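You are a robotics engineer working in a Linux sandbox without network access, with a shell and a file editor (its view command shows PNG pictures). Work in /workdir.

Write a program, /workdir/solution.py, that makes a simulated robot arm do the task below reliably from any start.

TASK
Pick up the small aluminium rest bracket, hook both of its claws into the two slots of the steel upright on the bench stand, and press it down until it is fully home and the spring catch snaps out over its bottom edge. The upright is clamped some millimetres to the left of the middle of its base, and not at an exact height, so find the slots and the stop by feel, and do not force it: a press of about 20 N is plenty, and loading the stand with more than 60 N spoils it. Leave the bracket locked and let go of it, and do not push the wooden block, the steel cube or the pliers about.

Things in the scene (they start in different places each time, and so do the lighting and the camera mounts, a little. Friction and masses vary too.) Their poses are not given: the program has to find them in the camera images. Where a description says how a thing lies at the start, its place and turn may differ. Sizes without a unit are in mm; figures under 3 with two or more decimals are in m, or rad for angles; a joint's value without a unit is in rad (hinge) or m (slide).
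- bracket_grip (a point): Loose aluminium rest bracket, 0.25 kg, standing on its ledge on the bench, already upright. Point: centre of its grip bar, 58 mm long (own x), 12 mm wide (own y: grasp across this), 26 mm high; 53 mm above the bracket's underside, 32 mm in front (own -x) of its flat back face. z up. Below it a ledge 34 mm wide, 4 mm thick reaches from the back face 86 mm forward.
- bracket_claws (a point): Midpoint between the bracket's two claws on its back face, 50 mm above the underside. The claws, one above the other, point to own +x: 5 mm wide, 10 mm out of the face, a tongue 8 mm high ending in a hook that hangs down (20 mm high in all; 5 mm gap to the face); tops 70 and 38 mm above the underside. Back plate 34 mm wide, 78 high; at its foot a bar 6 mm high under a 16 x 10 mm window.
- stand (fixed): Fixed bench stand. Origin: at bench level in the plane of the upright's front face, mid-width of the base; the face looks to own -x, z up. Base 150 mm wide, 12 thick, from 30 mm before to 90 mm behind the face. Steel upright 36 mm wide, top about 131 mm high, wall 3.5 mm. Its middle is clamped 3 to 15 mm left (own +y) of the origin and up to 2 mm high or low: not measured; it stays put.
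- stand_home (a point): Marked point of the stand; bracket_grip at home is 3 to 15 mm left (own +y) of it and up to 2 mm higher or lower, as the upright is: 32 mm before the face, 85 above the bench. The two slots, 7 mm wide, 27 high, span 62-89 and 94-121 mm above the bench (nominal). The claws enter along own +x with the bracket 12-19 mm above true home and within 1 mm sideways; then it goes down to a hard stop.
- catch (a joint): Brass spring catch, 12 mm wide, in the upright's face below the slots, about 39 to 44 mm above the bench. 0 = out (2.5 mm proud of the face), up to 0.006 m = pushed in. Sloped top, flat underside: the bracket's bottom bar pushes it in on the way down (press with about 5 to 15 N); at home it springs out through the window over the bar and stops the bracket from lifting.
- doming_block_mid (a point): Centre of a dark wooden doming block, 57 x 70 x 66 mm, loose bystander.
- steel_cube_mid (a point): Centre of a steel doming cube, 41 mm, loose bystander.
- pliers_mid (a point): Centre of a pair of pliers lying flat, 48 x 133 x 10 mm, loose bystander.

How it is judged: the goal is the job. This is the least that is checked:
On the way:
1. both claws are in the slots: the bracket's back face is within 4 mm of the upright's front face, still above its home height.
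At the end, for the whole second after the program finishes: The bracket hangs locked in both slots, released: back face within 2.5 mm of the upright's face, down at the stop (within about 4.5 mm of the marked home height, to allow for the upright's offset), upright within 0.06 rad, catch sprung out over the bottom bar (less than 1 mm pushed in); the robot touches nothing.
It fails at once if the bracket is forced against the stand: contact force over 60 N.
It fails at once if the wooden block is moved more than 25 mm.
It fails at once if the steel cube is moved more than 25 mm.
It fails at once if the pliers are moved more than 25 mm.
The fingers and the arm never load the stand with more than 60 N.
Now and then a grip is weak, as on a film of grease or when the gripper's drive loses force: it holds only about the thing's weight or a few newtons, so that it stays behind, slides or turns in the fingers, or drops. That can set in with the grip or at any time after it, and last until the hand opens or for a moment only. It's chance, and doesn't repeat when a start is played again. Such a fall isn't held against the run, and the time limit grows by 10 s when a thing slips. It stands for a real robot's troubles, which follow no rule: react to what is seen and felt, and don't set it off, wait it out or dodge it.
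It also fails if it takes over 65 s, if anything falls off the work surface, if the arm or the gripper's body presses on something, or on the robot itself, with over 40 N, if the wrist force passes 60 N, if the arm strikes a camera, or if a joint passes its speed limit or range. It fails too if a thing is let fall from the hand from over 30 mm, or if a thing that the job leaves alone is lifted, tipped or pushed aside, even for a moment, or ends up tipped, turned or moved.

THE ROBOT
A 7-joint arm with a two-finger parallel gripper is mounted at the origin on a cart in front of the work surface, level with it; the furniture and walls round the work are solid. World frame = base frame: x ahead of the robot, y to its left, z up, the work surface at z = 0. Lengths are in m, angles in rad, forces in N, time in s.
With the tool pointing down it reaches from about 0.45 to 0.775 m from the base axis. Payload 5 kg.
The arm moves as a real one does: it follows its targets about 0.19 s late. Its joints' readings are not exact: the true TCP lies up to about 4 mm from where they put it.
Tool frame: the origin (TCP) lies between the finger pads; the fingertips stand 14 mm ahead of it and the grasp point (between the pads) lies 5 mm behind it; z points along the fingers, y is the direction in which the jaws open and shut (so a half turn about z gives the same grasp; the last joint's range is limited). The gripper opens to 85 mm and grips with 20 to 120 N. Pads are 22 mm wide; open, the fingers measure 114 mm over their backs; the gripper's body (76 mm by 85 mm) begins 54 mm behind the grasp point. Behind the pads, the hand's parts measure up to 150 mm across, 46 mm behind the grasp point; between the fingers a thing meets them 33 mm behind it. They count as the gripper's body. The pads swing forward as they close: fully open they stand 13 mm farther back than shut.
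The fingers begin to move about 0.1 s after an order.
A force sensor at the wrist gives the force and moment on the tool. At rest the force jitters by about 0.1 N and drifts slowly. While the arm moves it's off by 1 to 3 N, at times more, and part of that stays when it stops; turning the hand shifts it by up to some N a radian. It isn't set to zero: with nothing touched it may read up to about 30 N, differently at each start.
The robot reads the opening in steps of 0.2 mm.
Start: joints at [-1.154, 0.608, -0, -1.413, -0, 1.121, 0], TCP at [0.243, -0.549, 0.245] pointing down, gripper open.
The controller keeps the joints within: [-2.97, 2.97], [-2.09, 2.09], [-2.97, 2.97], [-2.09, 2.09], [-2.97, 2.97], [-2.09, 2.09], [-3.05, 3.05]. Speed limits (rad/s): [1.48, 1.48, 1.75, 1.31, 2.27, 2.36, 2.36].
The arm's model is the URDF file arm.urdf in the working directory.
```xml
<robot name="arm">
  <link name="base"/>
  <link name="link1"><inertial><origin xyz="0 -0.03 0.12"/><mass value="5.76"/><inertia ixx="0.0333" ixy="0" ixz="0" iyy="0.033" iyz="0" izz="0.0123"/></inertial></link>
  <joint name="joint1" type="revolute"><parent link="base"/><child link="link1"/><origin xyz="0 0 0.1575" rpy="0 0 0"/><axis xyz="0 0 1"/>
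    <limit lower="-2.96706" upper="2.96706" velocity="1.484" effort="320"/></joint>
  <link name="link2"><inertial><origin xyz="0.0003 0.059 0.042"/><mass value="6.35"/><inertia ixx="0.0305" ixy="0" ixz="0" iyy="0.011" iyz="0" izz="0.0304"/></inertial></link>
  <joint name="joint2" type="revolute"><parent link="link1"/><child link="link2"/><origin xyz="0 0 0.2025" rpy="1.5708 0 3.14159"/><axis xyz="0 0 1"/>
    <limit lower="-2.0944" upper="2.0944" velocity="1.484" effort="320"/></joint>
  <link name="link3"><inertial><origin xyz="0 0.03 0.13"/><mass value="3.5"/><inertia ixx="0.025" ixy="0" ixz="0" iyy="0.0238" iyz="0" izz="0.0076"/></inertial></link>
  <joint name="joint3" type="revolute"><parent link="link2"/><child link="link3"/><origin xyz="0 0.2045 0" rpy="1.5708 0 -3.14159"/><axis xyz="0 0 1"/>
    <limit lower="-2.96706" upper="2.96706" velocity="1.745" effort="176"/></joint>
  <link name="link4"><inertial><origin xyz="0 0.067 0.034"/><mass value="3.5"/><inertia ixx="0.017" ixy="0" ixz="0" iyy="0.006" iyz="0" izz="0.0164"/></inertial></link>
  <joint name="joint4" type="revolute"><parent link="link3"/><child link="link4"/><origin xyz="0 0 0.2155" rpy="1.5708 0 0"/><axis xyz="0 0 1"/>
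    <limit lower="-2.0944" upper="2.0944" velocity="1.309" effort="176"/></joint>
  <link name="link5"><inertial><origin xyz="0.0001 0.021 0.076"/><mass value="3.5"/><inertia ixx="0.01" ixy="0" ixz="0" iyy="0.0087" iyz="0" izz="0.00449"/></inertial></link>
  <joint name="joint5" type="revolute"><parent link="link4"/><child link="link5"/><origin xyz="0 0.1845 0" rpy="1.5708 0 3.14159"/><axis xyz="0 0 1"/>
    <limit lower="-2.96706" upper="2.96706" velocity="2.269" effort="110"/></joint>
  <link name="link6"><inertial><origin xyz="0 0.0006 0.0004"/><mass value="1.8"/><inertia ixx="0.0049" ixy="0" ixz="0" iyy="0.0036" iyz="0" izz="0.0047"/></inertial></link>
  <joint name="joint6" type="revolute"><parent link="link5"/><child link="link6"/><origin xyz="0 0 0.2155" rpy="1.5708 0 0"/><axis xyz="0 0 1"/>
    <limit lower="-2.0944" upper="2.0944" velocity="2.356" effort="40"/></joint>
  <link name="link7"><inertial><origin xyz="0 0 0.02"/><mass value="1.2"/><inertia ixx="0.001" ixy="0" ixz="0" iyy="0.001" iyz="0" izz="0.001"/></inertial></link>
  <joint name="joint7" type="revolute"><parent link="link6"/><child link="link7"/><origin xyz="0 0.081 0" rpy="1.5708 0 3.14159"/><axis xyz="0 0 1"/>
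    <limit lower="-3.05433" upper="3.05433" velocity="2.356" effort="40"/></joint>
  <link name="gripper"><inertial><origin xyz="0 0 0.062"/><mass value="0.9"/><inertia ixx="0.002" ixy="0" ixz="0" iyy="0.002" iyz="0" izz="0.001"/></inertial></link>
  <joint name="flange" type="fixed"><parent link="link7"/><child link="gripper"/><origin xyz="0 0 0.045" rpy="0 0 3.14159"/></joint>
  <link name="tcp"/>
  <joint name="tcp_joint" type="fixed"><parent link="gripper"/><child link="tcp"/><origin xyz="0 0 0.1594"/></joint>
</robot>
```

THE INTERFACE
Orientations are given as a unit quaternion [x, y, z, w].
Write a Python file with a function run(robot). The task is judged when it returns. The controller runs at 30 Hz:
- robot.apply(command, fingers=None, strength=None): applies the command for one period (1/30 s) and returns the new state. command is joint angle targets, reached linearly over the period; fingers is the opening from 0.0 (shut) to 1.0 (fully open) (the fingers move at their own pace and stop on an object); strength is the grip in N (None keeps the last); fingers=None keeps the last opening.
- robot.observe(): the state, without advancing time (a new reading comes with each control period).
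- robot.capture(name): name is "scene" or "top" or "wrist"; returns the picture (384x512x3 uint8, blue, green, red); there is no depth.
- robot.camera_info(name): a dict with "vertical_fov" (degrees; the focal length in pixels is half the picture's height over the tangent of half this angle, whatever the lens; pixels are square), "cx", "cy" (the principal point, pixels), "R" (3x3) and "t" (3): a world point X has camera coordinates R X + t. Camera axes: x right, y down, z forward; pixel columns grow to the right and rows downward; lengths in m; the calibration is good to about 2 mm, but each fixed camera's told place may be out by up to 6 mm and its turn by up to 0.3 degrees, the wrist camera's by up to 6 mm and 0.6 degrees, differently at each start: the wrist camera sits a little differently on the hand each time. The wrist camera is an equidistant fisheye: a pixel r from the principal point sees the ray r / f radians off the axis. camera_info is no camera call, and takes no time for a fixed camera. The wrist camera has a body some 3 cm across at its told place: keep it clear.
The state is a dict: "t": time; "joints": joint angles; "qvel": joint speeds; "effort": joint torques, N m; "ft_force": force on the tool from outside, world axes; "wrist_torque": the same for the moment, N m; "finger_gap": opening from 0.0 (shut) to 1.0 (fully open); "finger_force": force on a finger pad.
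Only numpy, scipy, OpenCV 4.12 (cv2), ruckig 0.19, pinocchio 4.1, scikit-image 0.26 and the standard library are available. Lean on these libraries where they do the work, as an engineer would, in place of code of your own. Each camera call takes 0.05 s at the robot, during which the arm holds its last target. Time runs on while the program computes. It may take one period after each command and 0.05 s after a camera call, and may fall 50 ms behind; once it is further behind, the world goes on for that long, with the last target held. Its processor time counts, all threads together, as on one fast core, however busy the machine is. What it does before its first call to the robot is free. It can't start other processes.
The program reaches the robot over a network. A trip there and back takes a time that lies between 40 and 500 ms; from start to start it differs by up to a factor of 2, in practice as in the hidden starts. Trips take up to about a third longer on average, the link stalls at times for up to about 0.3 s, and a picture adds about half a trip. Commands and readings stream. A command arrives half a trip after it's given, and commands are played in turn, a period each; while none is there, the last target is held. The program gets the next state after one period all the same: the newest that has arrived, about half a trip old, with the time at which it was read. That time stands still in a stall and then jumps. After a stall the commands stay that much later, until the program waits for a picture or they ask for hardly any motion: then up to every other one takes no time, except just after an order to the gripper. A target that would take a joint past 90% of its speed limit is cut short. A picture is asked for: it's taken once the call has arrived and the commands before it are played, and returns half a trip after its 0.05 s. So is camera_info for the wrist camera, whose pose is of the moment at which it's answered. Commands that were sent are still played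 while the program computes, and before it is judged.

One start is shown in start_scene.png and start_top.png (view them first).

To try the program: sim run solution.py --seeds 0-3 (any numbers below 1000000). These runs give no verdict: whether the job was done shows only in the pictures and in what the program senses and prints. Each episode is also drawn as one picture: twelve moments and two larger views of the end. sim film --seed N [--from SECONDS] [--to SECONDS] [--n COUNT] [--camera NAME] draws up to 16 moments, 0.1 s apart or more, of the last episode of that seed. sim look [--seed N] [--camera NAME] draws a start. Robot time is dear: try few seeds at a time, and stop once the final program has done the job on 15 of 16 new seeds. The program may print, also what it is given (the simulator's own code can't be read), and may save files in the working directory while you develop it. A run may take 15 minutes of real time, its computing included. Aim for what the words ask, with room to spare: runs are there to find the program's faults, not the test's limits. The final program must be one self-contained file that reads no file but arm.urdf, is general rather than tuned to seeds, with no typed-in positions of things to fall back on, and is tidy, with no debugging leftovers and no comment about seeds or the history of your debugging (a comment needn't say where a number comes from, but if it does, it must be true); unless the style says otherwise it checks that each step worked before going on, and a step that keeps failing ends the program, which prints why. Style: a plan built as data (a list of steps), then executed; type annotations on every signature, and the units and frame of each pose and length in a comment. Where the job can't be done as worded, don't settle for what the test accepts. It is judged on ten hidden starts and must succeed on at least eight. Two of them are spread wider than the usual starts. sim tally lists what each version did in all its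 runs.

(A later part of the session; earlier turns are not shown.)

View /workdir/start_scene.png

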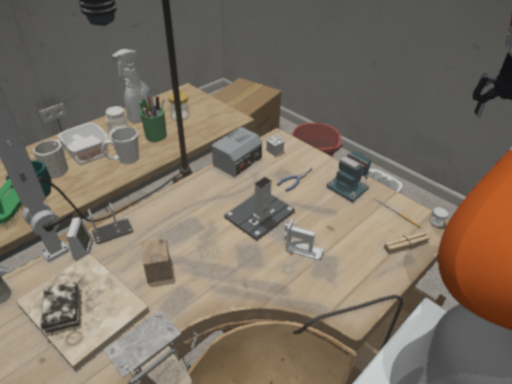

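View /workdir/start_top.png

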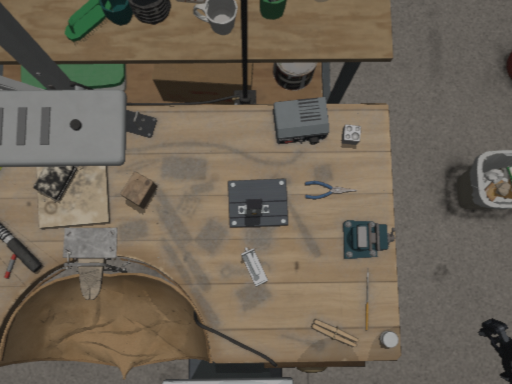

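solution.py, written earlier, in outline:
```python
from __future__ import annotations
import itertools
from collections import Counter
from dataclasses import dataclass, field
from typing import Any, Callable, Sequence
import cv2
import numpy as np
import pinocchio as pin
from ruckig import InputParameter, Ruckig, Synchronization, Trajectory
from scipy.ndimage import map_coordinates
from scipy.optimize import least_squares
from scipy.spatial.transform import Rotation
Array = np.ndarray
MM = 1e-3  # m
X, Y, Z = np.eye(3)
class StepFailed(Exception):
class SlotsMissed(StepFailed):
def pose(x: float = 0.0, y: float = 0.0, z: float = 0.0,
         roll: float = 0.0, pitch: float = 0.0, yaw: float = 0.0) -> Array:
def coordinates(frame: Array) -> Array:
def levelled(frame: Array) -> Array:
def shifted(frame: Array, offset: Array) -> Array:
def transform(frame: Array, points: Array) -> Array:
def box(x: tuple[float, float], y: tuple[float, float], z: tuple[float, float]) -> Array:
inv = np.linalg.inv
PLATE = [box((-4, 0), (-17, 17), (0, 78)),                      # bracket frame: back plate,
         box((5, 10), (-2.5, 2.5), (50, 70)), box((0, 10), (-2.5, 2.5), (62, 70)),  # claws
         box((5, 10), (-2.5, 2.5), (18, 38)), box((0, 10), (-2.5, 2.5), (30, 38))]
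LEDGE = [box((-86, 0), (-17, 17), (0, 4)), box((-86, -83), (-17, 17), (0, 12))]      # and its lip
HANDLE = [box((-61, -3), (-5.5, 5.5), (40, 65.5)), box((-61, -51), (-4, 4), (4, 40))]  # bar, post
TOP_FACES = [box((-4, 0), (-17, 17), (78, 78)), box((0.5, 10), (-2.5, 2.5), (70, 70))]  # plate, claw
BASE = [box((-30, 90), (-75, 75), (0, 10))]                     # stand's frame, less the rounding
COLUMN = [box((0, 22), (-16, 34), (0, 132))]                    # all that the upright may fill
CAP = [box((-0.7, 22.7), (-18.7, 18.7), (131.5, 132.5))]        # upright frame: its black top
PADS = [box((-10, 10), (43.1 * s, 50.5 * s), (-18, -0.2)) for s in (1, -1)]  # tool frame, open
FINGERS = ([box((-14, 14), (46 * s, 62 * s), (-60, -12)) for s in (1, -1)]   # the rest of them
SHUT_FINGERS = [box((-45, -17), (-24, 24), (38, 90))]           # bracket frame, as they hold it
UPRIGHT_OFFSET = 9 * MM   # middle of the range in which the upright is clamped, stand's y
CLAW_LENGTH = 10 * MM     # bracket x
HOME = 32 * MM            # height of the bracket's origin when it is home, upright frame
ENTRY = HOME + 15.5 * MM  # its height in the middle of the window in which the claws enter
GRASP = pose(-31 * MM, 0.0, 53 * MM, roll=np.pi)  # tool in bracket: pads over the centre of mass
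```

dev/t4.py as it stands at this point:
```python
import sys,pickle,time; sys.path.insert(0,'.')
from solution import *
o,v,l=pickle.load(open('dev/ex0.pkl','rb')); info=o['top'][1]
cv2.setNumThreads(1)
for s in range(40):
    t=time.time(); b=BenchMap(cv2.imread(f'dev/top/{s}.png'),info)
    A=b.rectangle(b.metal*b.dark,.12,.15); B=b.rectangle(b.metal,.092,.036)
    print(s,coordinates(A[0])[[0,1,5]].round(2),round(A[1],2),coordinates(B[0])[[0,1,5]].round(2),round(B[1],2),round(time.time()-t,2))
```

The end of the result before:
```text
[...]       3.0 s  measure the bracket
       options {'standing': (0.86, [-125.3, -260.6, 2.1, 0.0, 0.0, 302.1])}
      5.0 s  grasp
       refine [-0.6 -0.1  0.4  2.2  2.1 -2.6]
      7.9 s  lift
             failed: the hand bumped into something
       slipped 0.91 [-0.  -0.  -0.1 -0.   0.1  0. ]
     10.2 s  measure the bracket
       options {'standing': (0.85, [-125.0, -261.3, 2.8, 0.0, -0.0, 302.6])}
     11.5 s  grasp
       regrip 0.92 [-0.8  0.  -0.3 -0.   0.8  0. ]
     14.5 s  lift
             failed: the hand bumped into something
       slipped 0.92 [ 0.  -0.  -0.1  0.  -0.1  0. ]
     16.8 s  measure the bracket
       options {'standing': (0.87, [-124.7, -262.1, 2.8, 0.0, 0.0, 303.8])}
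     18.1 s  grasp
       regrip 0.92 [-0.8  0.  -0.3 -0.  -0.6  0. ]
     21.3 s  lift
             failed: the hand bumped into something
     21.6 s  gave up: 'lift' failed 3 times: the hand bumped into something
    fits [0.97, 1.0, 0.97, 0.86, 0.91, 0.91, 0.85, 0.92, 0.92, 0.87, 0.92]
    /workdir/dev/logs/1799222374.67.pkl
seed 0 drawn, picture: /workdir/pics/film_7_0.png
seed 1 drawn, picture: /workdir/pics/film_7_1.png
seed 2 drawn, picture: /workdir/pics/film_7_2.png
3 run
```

```bash
cd /workdir; ls dev/logs; python3 dev/show.py -3 6.8 8.6 2;  python3 dev/show.py -1 6.8 8.8 2; python3 dev/show.py -2
```

View /workdir/m.png

```text
1799221981.44.pkl
1799222055.26.pkl
1799222374.67.pkl
1799222377.78.pkl
1799222392.57.pkl
6.84 [-126.11 -260.89    1.79] [-126.1  -260.89   10.79] [ 0.3  0.2 -0.1] 0.421 0
6.90 [-126.11 -260.89    1.79] [-126.11 -260.89    7.4 ] [-0.3 -0.1 -0.5] 0.421 0
6.97 [-126.11 -260.89    1.79] [-126.17 -260.89    4.73] [-0.1 -0.  -0.4] 0.421 0
7.04 [-126.11 -260.89    1.79] [-126.18 -260.89    3.12] [-0.2 -0.1 -0.1] 0.421 0
7.11 [-126.11 -260.89    1.79] [-126.16 -260.89    2.43] [-0.1 -0.1  0.2] 0.421 0
7.17 [-126.11 -260.89    1.79] [-126.14 -260.89    2.1 ] [-0.2  0.2  0.2] 0.421 0
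7.23 [-126.11 -260.89    1.79] [-126.13 -260.89    1.95] [-0.4 -0.3  0.4] 0.421 0
7.30 [-126.11 -260.89    1.79] [-126.12 -260.89    1.87] [-0.4 -0.   0.3] 0.421 0
7.37 [-126.11 -260.89    1.79] [-126.12 -260.89    1.83] [-0.6 -0.   0.3] 0.421 0
7.43 [-126.11 -260.89    1.79] [-126.12 -260.89    1.81] [-0.5 -0.1  0.4] 0.421 0
7.50 [-126.11 -260.89    1.79] [-126.11 -260.89    1.8 ] [-0.5 -0.1  0.4] 0.421 0
7.58 [-126.11 -260.89    1.79] [-126.11 -260.89    1.79] [-0.4  0.1  0.2] 0.421 0
7.63 [-126.11 -260.89    1.79] [-126.11 -260.89    1.79] [-0.5 -0.1  0. ] 0.336 0
7.70 [-126.11 -260.89    1.79] [-126.11 -260.89    1.79] [-0.5  0.2  0.2] 0.22 0
7.78 [-126.11 -260.89    1.79] [-126.04 -260.93    1.97] [-4.7 -0.1 23.8] 0.119 117
7.83 [-126.11 -260.89    1.79] [-126.02 -260.92    2.02] [-3.5 -0.6 16. ] 0.119 117
7.89 [-126.03 -260.92    2.02] [-126.02 -260.92    2.02] [-3.5 -0.6 15.7] 0.119 117
--- lift
8.12 [-126.03 -260.92    2.05] [-126.06 -260.93    2.05] [-2.6 -0.   8.7] 0.119 117
8.19 [-126.03 -260.92    2.98] [-126.06 -260.94    2.06] [-2.1 -0.   6.5] 0.119 117
8.26 [-126.03 -260.92    6.21] [-126.06 -260.93    2.07] [-2.  -0.1  5.1] 0.119 117
8.32 [-126.03 -260.92   11.12] [-126.09 -260.92    2.18] [-0.6  0.2 -3.4] 0.119 117
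8.39 [-126.09 -260.92    2.18] [-126.17 -260.92    3.01] [-0.1  0.1 -3.9] 0.119 117
8.46 [-126.09 -260.92    2.18] [-126.2  -260.92    5.14] [ 0.4  0.1 -1.6] 0.119 117
8.53 [-126.09 -260.92    2.18] [-125.93 -260.92    5.34] [ 0.4 -0.1 -2.5] 0.119 117
8.58 [-126.09 -260.92    2.18] [-126.06 -260.92    4.18] [-0.1 -0.2 -3.8] 0.119 117
6.81 [-127.43 -250.17    1.02] [-127.48 -250.13    2.02] [-0.2 -1.2  2.3] 0.421 0
6.88 [-127.43 -250.17    1.02] [-127.46 -250.15    1.5 ] [-0.2 -1.1  2.6] 0.421 0
6.94 [-127.43 -250.17    1.02] [-127.45 -250.16    1.25] [-0.  -1.1  2.6] 0.421 0
7.01 [-127.43 -250.17    1.02] [-127.44 -250.16    1.13] [-0.2 -1.5  2.8] 0.421 0
7.08 [-127.43 -250.17    1.02] [-127.43 -250.17    1.08] [-0.2 -1.3  2.9] 0.421 0
7.14 [-127.43 -250.17    1.02] [-127.43 -250.17    1.05] [-0.1 -1.4  2.8] 0.421 0
7.21 [-127.43 -250.17    1.02] [-127.43 -250.17    1.04] [-0.3 -1.5  2.8] 0.421 0
7.28 [-127.43 -250.17    1.02] [-127.43 -250.17    1.03] [-0.2 -1.5  2.6] 0.421 0
7.34 [-127.43 -250.17    1.02] [-127.43 -250.17    1.03] [-0.1 -1.2  2.6] 0.35 0
7.41 [-127.43 -250.17    1.02] [-127.43 -250.17    1.02] [-0.2 -1.5  2.8] 0.236 0
7.47 [-127.43 -250.17    1.02] [-127.44 -250.17    1.03] [-0.1 -0.3  8.4] 0.135 23
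7.54 [-127.43 -250.17    1.02] [-127.31 -250.22    1.25] [-1.8 -0.5 10.8] 0.119 117
7.60 [-127.43 -250.17    1.02] [-127.31 -250.22    1.25] [-1.5 -0.5 10.5] 0.119 117
7.67 [-127.31 -250.22    1.25] [-127.32 -250.23    1.24] [-1.6 -0.6 10. ] 0.119 117
--- lift
7.92 [-127.31 -250.22    1.28] [-127.42 -250.18    1.12] [-0.8 -1.4  2.4] 0.139 6
7.98 [-127.31 -250.22    2.21] [-127.41 -250.2     1.16] [-0.8 -1.6  2.5] 0.139 6
8.06 [-127.31 -250.22    5.44] [-127.39 -250.21    1.2 ] [-0.8 -1.4  2.7] 0.139 6
8.12 [-127.31 -250.22   10.35] [-127.39 -250.22    1.32] [-0.6 -1.7  2.4] 0.139 6
8.18 [-127.31 -250.22   15.22] [-127.41 -250.2     2.07] [-0.2 -1.7  1.6] 0.139 6
8.25 [-127.31 -250.22   18.36] [-127.44 -250.17    4.12] [-1.1 -1.1  1.4] 0.139 6
8.32 [-127.31 -250.22   19.22] [-127.41 -250.18    7.49] [-1.1 -1.8  1.7] 0.139 5
8.38 [-127.31 -250.22   19.25] [-127.36 -250.22   11.41] [-1.  -1.5  2.9] 0.139 4
8.45 [-127.31 -250.22   19.25] [-127.3  -250.28   14.79] [-0.5 -1.6  2.2] 0.139 5
8.52 [-127.31 -250.22   19.25] [-127.28 -250.29   16.96] [-1.2 -1.4  2.7] 0.139 6
8.58 [-127.31 -250.22   19.25] [-127.3  -250.27   18.12] [-0.9 -1.5  2.1] 0.139 6
8.66 [-127.31 -250.22   19.25] [-127.33 -250.26   18.74] [-1.1 -1.5  2. ] 0.139 6
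8.72 [-127.31 -250.22   19.25] [-127.34 -250.25   18.96] [-1.  -1.5  2. ] 0.139 6
8.78 [-127.31 -250.22   19.25] [-127.35 -250.24   19.1 ] [-0.9 -1.4  2. ] 0.139 6
```

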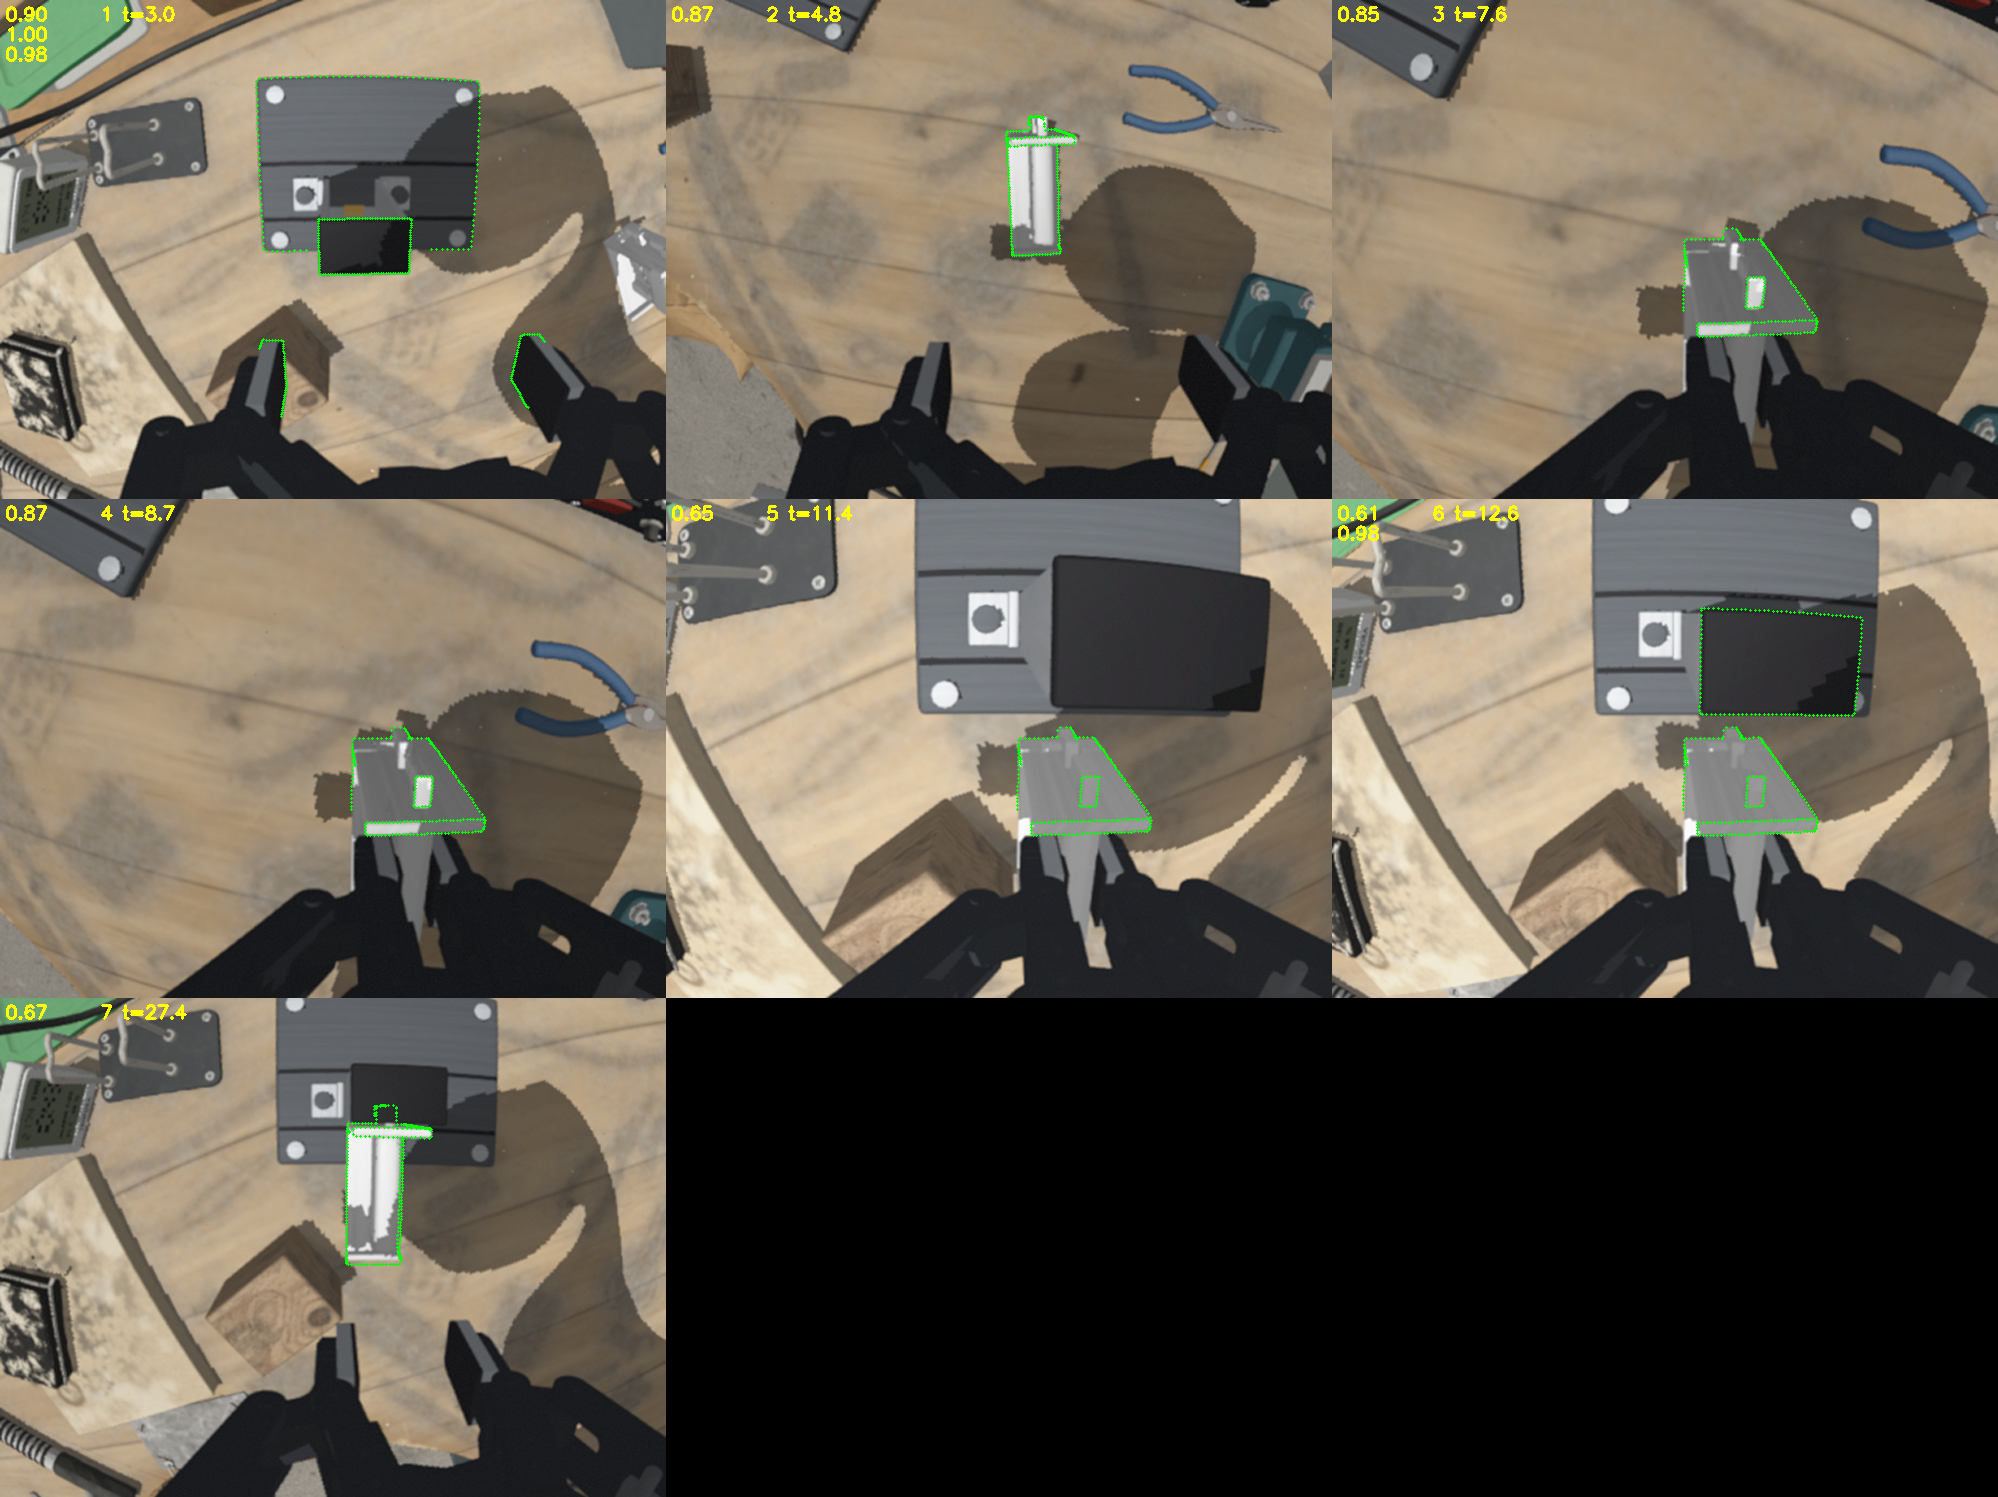

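```bash
cd /workdir; for s in $(seq 40 159); do f=$(sim look --seed $s --camera top | awk '{print $2}'); mv $f dev/top/$s.png; done
cat > dev/t7.py <<'EOF'
import sys,pickle,time; sys.path.insert(0,'.')
from solution import *
o,v,l=pickle.load(open('dev/ex0.pkl','rb')); info=o['top'][1]
f=focal_length(info,np.zeros((384,1)))
def px(P):
    c=P@info['R'].T+info['t']; return (f*c[...,:2]/c[...,2:]+(info['cx'],info['cy'])).astype(np.float32)
rows=[];tiles=[]
for s in range(160):
    im=cv2.imread(f'dev/top/{s}.png'); b=BenchMap(im,info)
    A=b.rectangle(b.metal*b.dark,.12,.15); B=b.rectangle(b.metal,.092,.036)
    U=A[0]@pose(-.03,.009); Br=B[0]@pose(.041)
    x,y=np.meshgrid(np.arange(.11,-.26,-.002),np.arange(.2,-.3,-.002),indexing='ij')
    t=cv2.remap(im,px(transform(U,np.dstack([x,y,x*0+.04]))),None,cv2.INTER_LINEAR)
    p=lambda x,y:(int((.2-y)/.002),int((.11-x)/.002))
    cv2.rectangle(t,p(-.03,.017),p(-.126,-.017),(0,255,0)); cv2.rectangle(t,p(-.06,.034),p(-.082,-.034),(0,255,255)); cv2.putText(t,str(s),(2,12),0,.4,(0,0,255))
    g=im.astype(np.float32)+2; rg=cv2.remap(np.log(g[...,2]*g[...,0]**.6/g[...,1]**1.6),px(transform(U,np.dstack([x,y,x*0+.04]))),None,cv2.INTER_LINEAR)
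    rg=cv2.blur(rg,(22,22)); rg[:, 95:]=-9; rg[:30]=-9; rg[150:]=-9; i,j=np.unravel_index(rg.argmax(),rg.shape); cv2.circle(t,(j,i),2,(255,0,0),-1)
    rel=coordinates(inv(U)@Br)
    rows.append((s,A[1],B[1],np.hypot(*U[:2,3]),np.hypot(*(Br@GRASP)[:2,3]),coordinates(Br)[5],rel[0],rel[1],rel[5],x[i,j],y[i,j])); tiles.append(t)
r=np.array(rows); np.set_printoptions(precision=3,suppress=True,linewidth=150)
print(np.quantile(r,[0,.02,.1,.5,.9,.98,1],axis=0))
dx=np.maximum(0,np.maximum(-.126-r[:,9],r[:,9]+.03)); k=np.argsort(np.hypot(dx,r[:,10]))[:24]
k2=np.argsort(np.hypot(r[:,6]-.03,r[:,7]))[:8]; k3=np.argsort(-r[:,6])[:8]
ts=[tiles[i] for i in list(k)+list(k2)+list(k3)]
cv2.imwrite('m.png',np.vstack([np.hstack(ts[i:i+8]) for i in range(0,40,8)]))
print('near stands',r[np.argsort(r[:,3])[:5]][:,[0,3]].T,'far',r[np.argsort(-r[:,3])[:5]][:,[0,3]].T,'near br',r[np.argsort(r[:,4])[:5]][:,[0,4]].T,'yaw',r[np.argsort(-abs(r[:,5]))[:5]][:,[0,5]].T,sep='\n')
EOF
python3 dev/t7.py
```

View /workdir/m.png

```text
[[  0.      0.766   0.61    0.498   0.402  -0.873  -0.274  -0.372  -0.96   -0.188   0.012]
 [  3.18    0.819   0.818   0.524   0.426  -0.77   -0.255  -0.323  -0.873  -0.187   0.012]
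 [ 15.9     0.856   0.838   0.543   0.446  -0.524  -0.201  -0.281  -0.698  -0.158   0.038]
 [ 79.5     0.879   0.87    0.639   0.507   0.     -0.1    -0.166  -0.044  -0.069   0.145]
 [143.1     0.901   0.89    0.703   0.585   0.445  -0.012  -0.075   0.611   0.048   0.2  ]
 [155.82    0.909   0.902   0.724   0.622   0.77    0.109  -0.025   0.96    0.05    0.2  ]
 [159.      0.914   0.906   0.735   0.938   0.873   0.15    0.107   1.134   0.05    0.2  ]]
near stands
[[29.    54.    22.    88.    11.   ]
 [ 0.498  0.507  0.51   0.523  0.527]]
far
[[ 81.    122.     30.     94.      5.   ]
 [  0.735   0.735   0.73    0.726   0.718]]
near br
[[ 68.    103.     93.     32.     37.   ]
 [  0.402   0.419   0.423   0.426   0.43 ]]
yaw
[[ 58.    145.     90.     68.    123.   ]
 [  0.873   0.873  -0.873  -0.873   0.785]]
```

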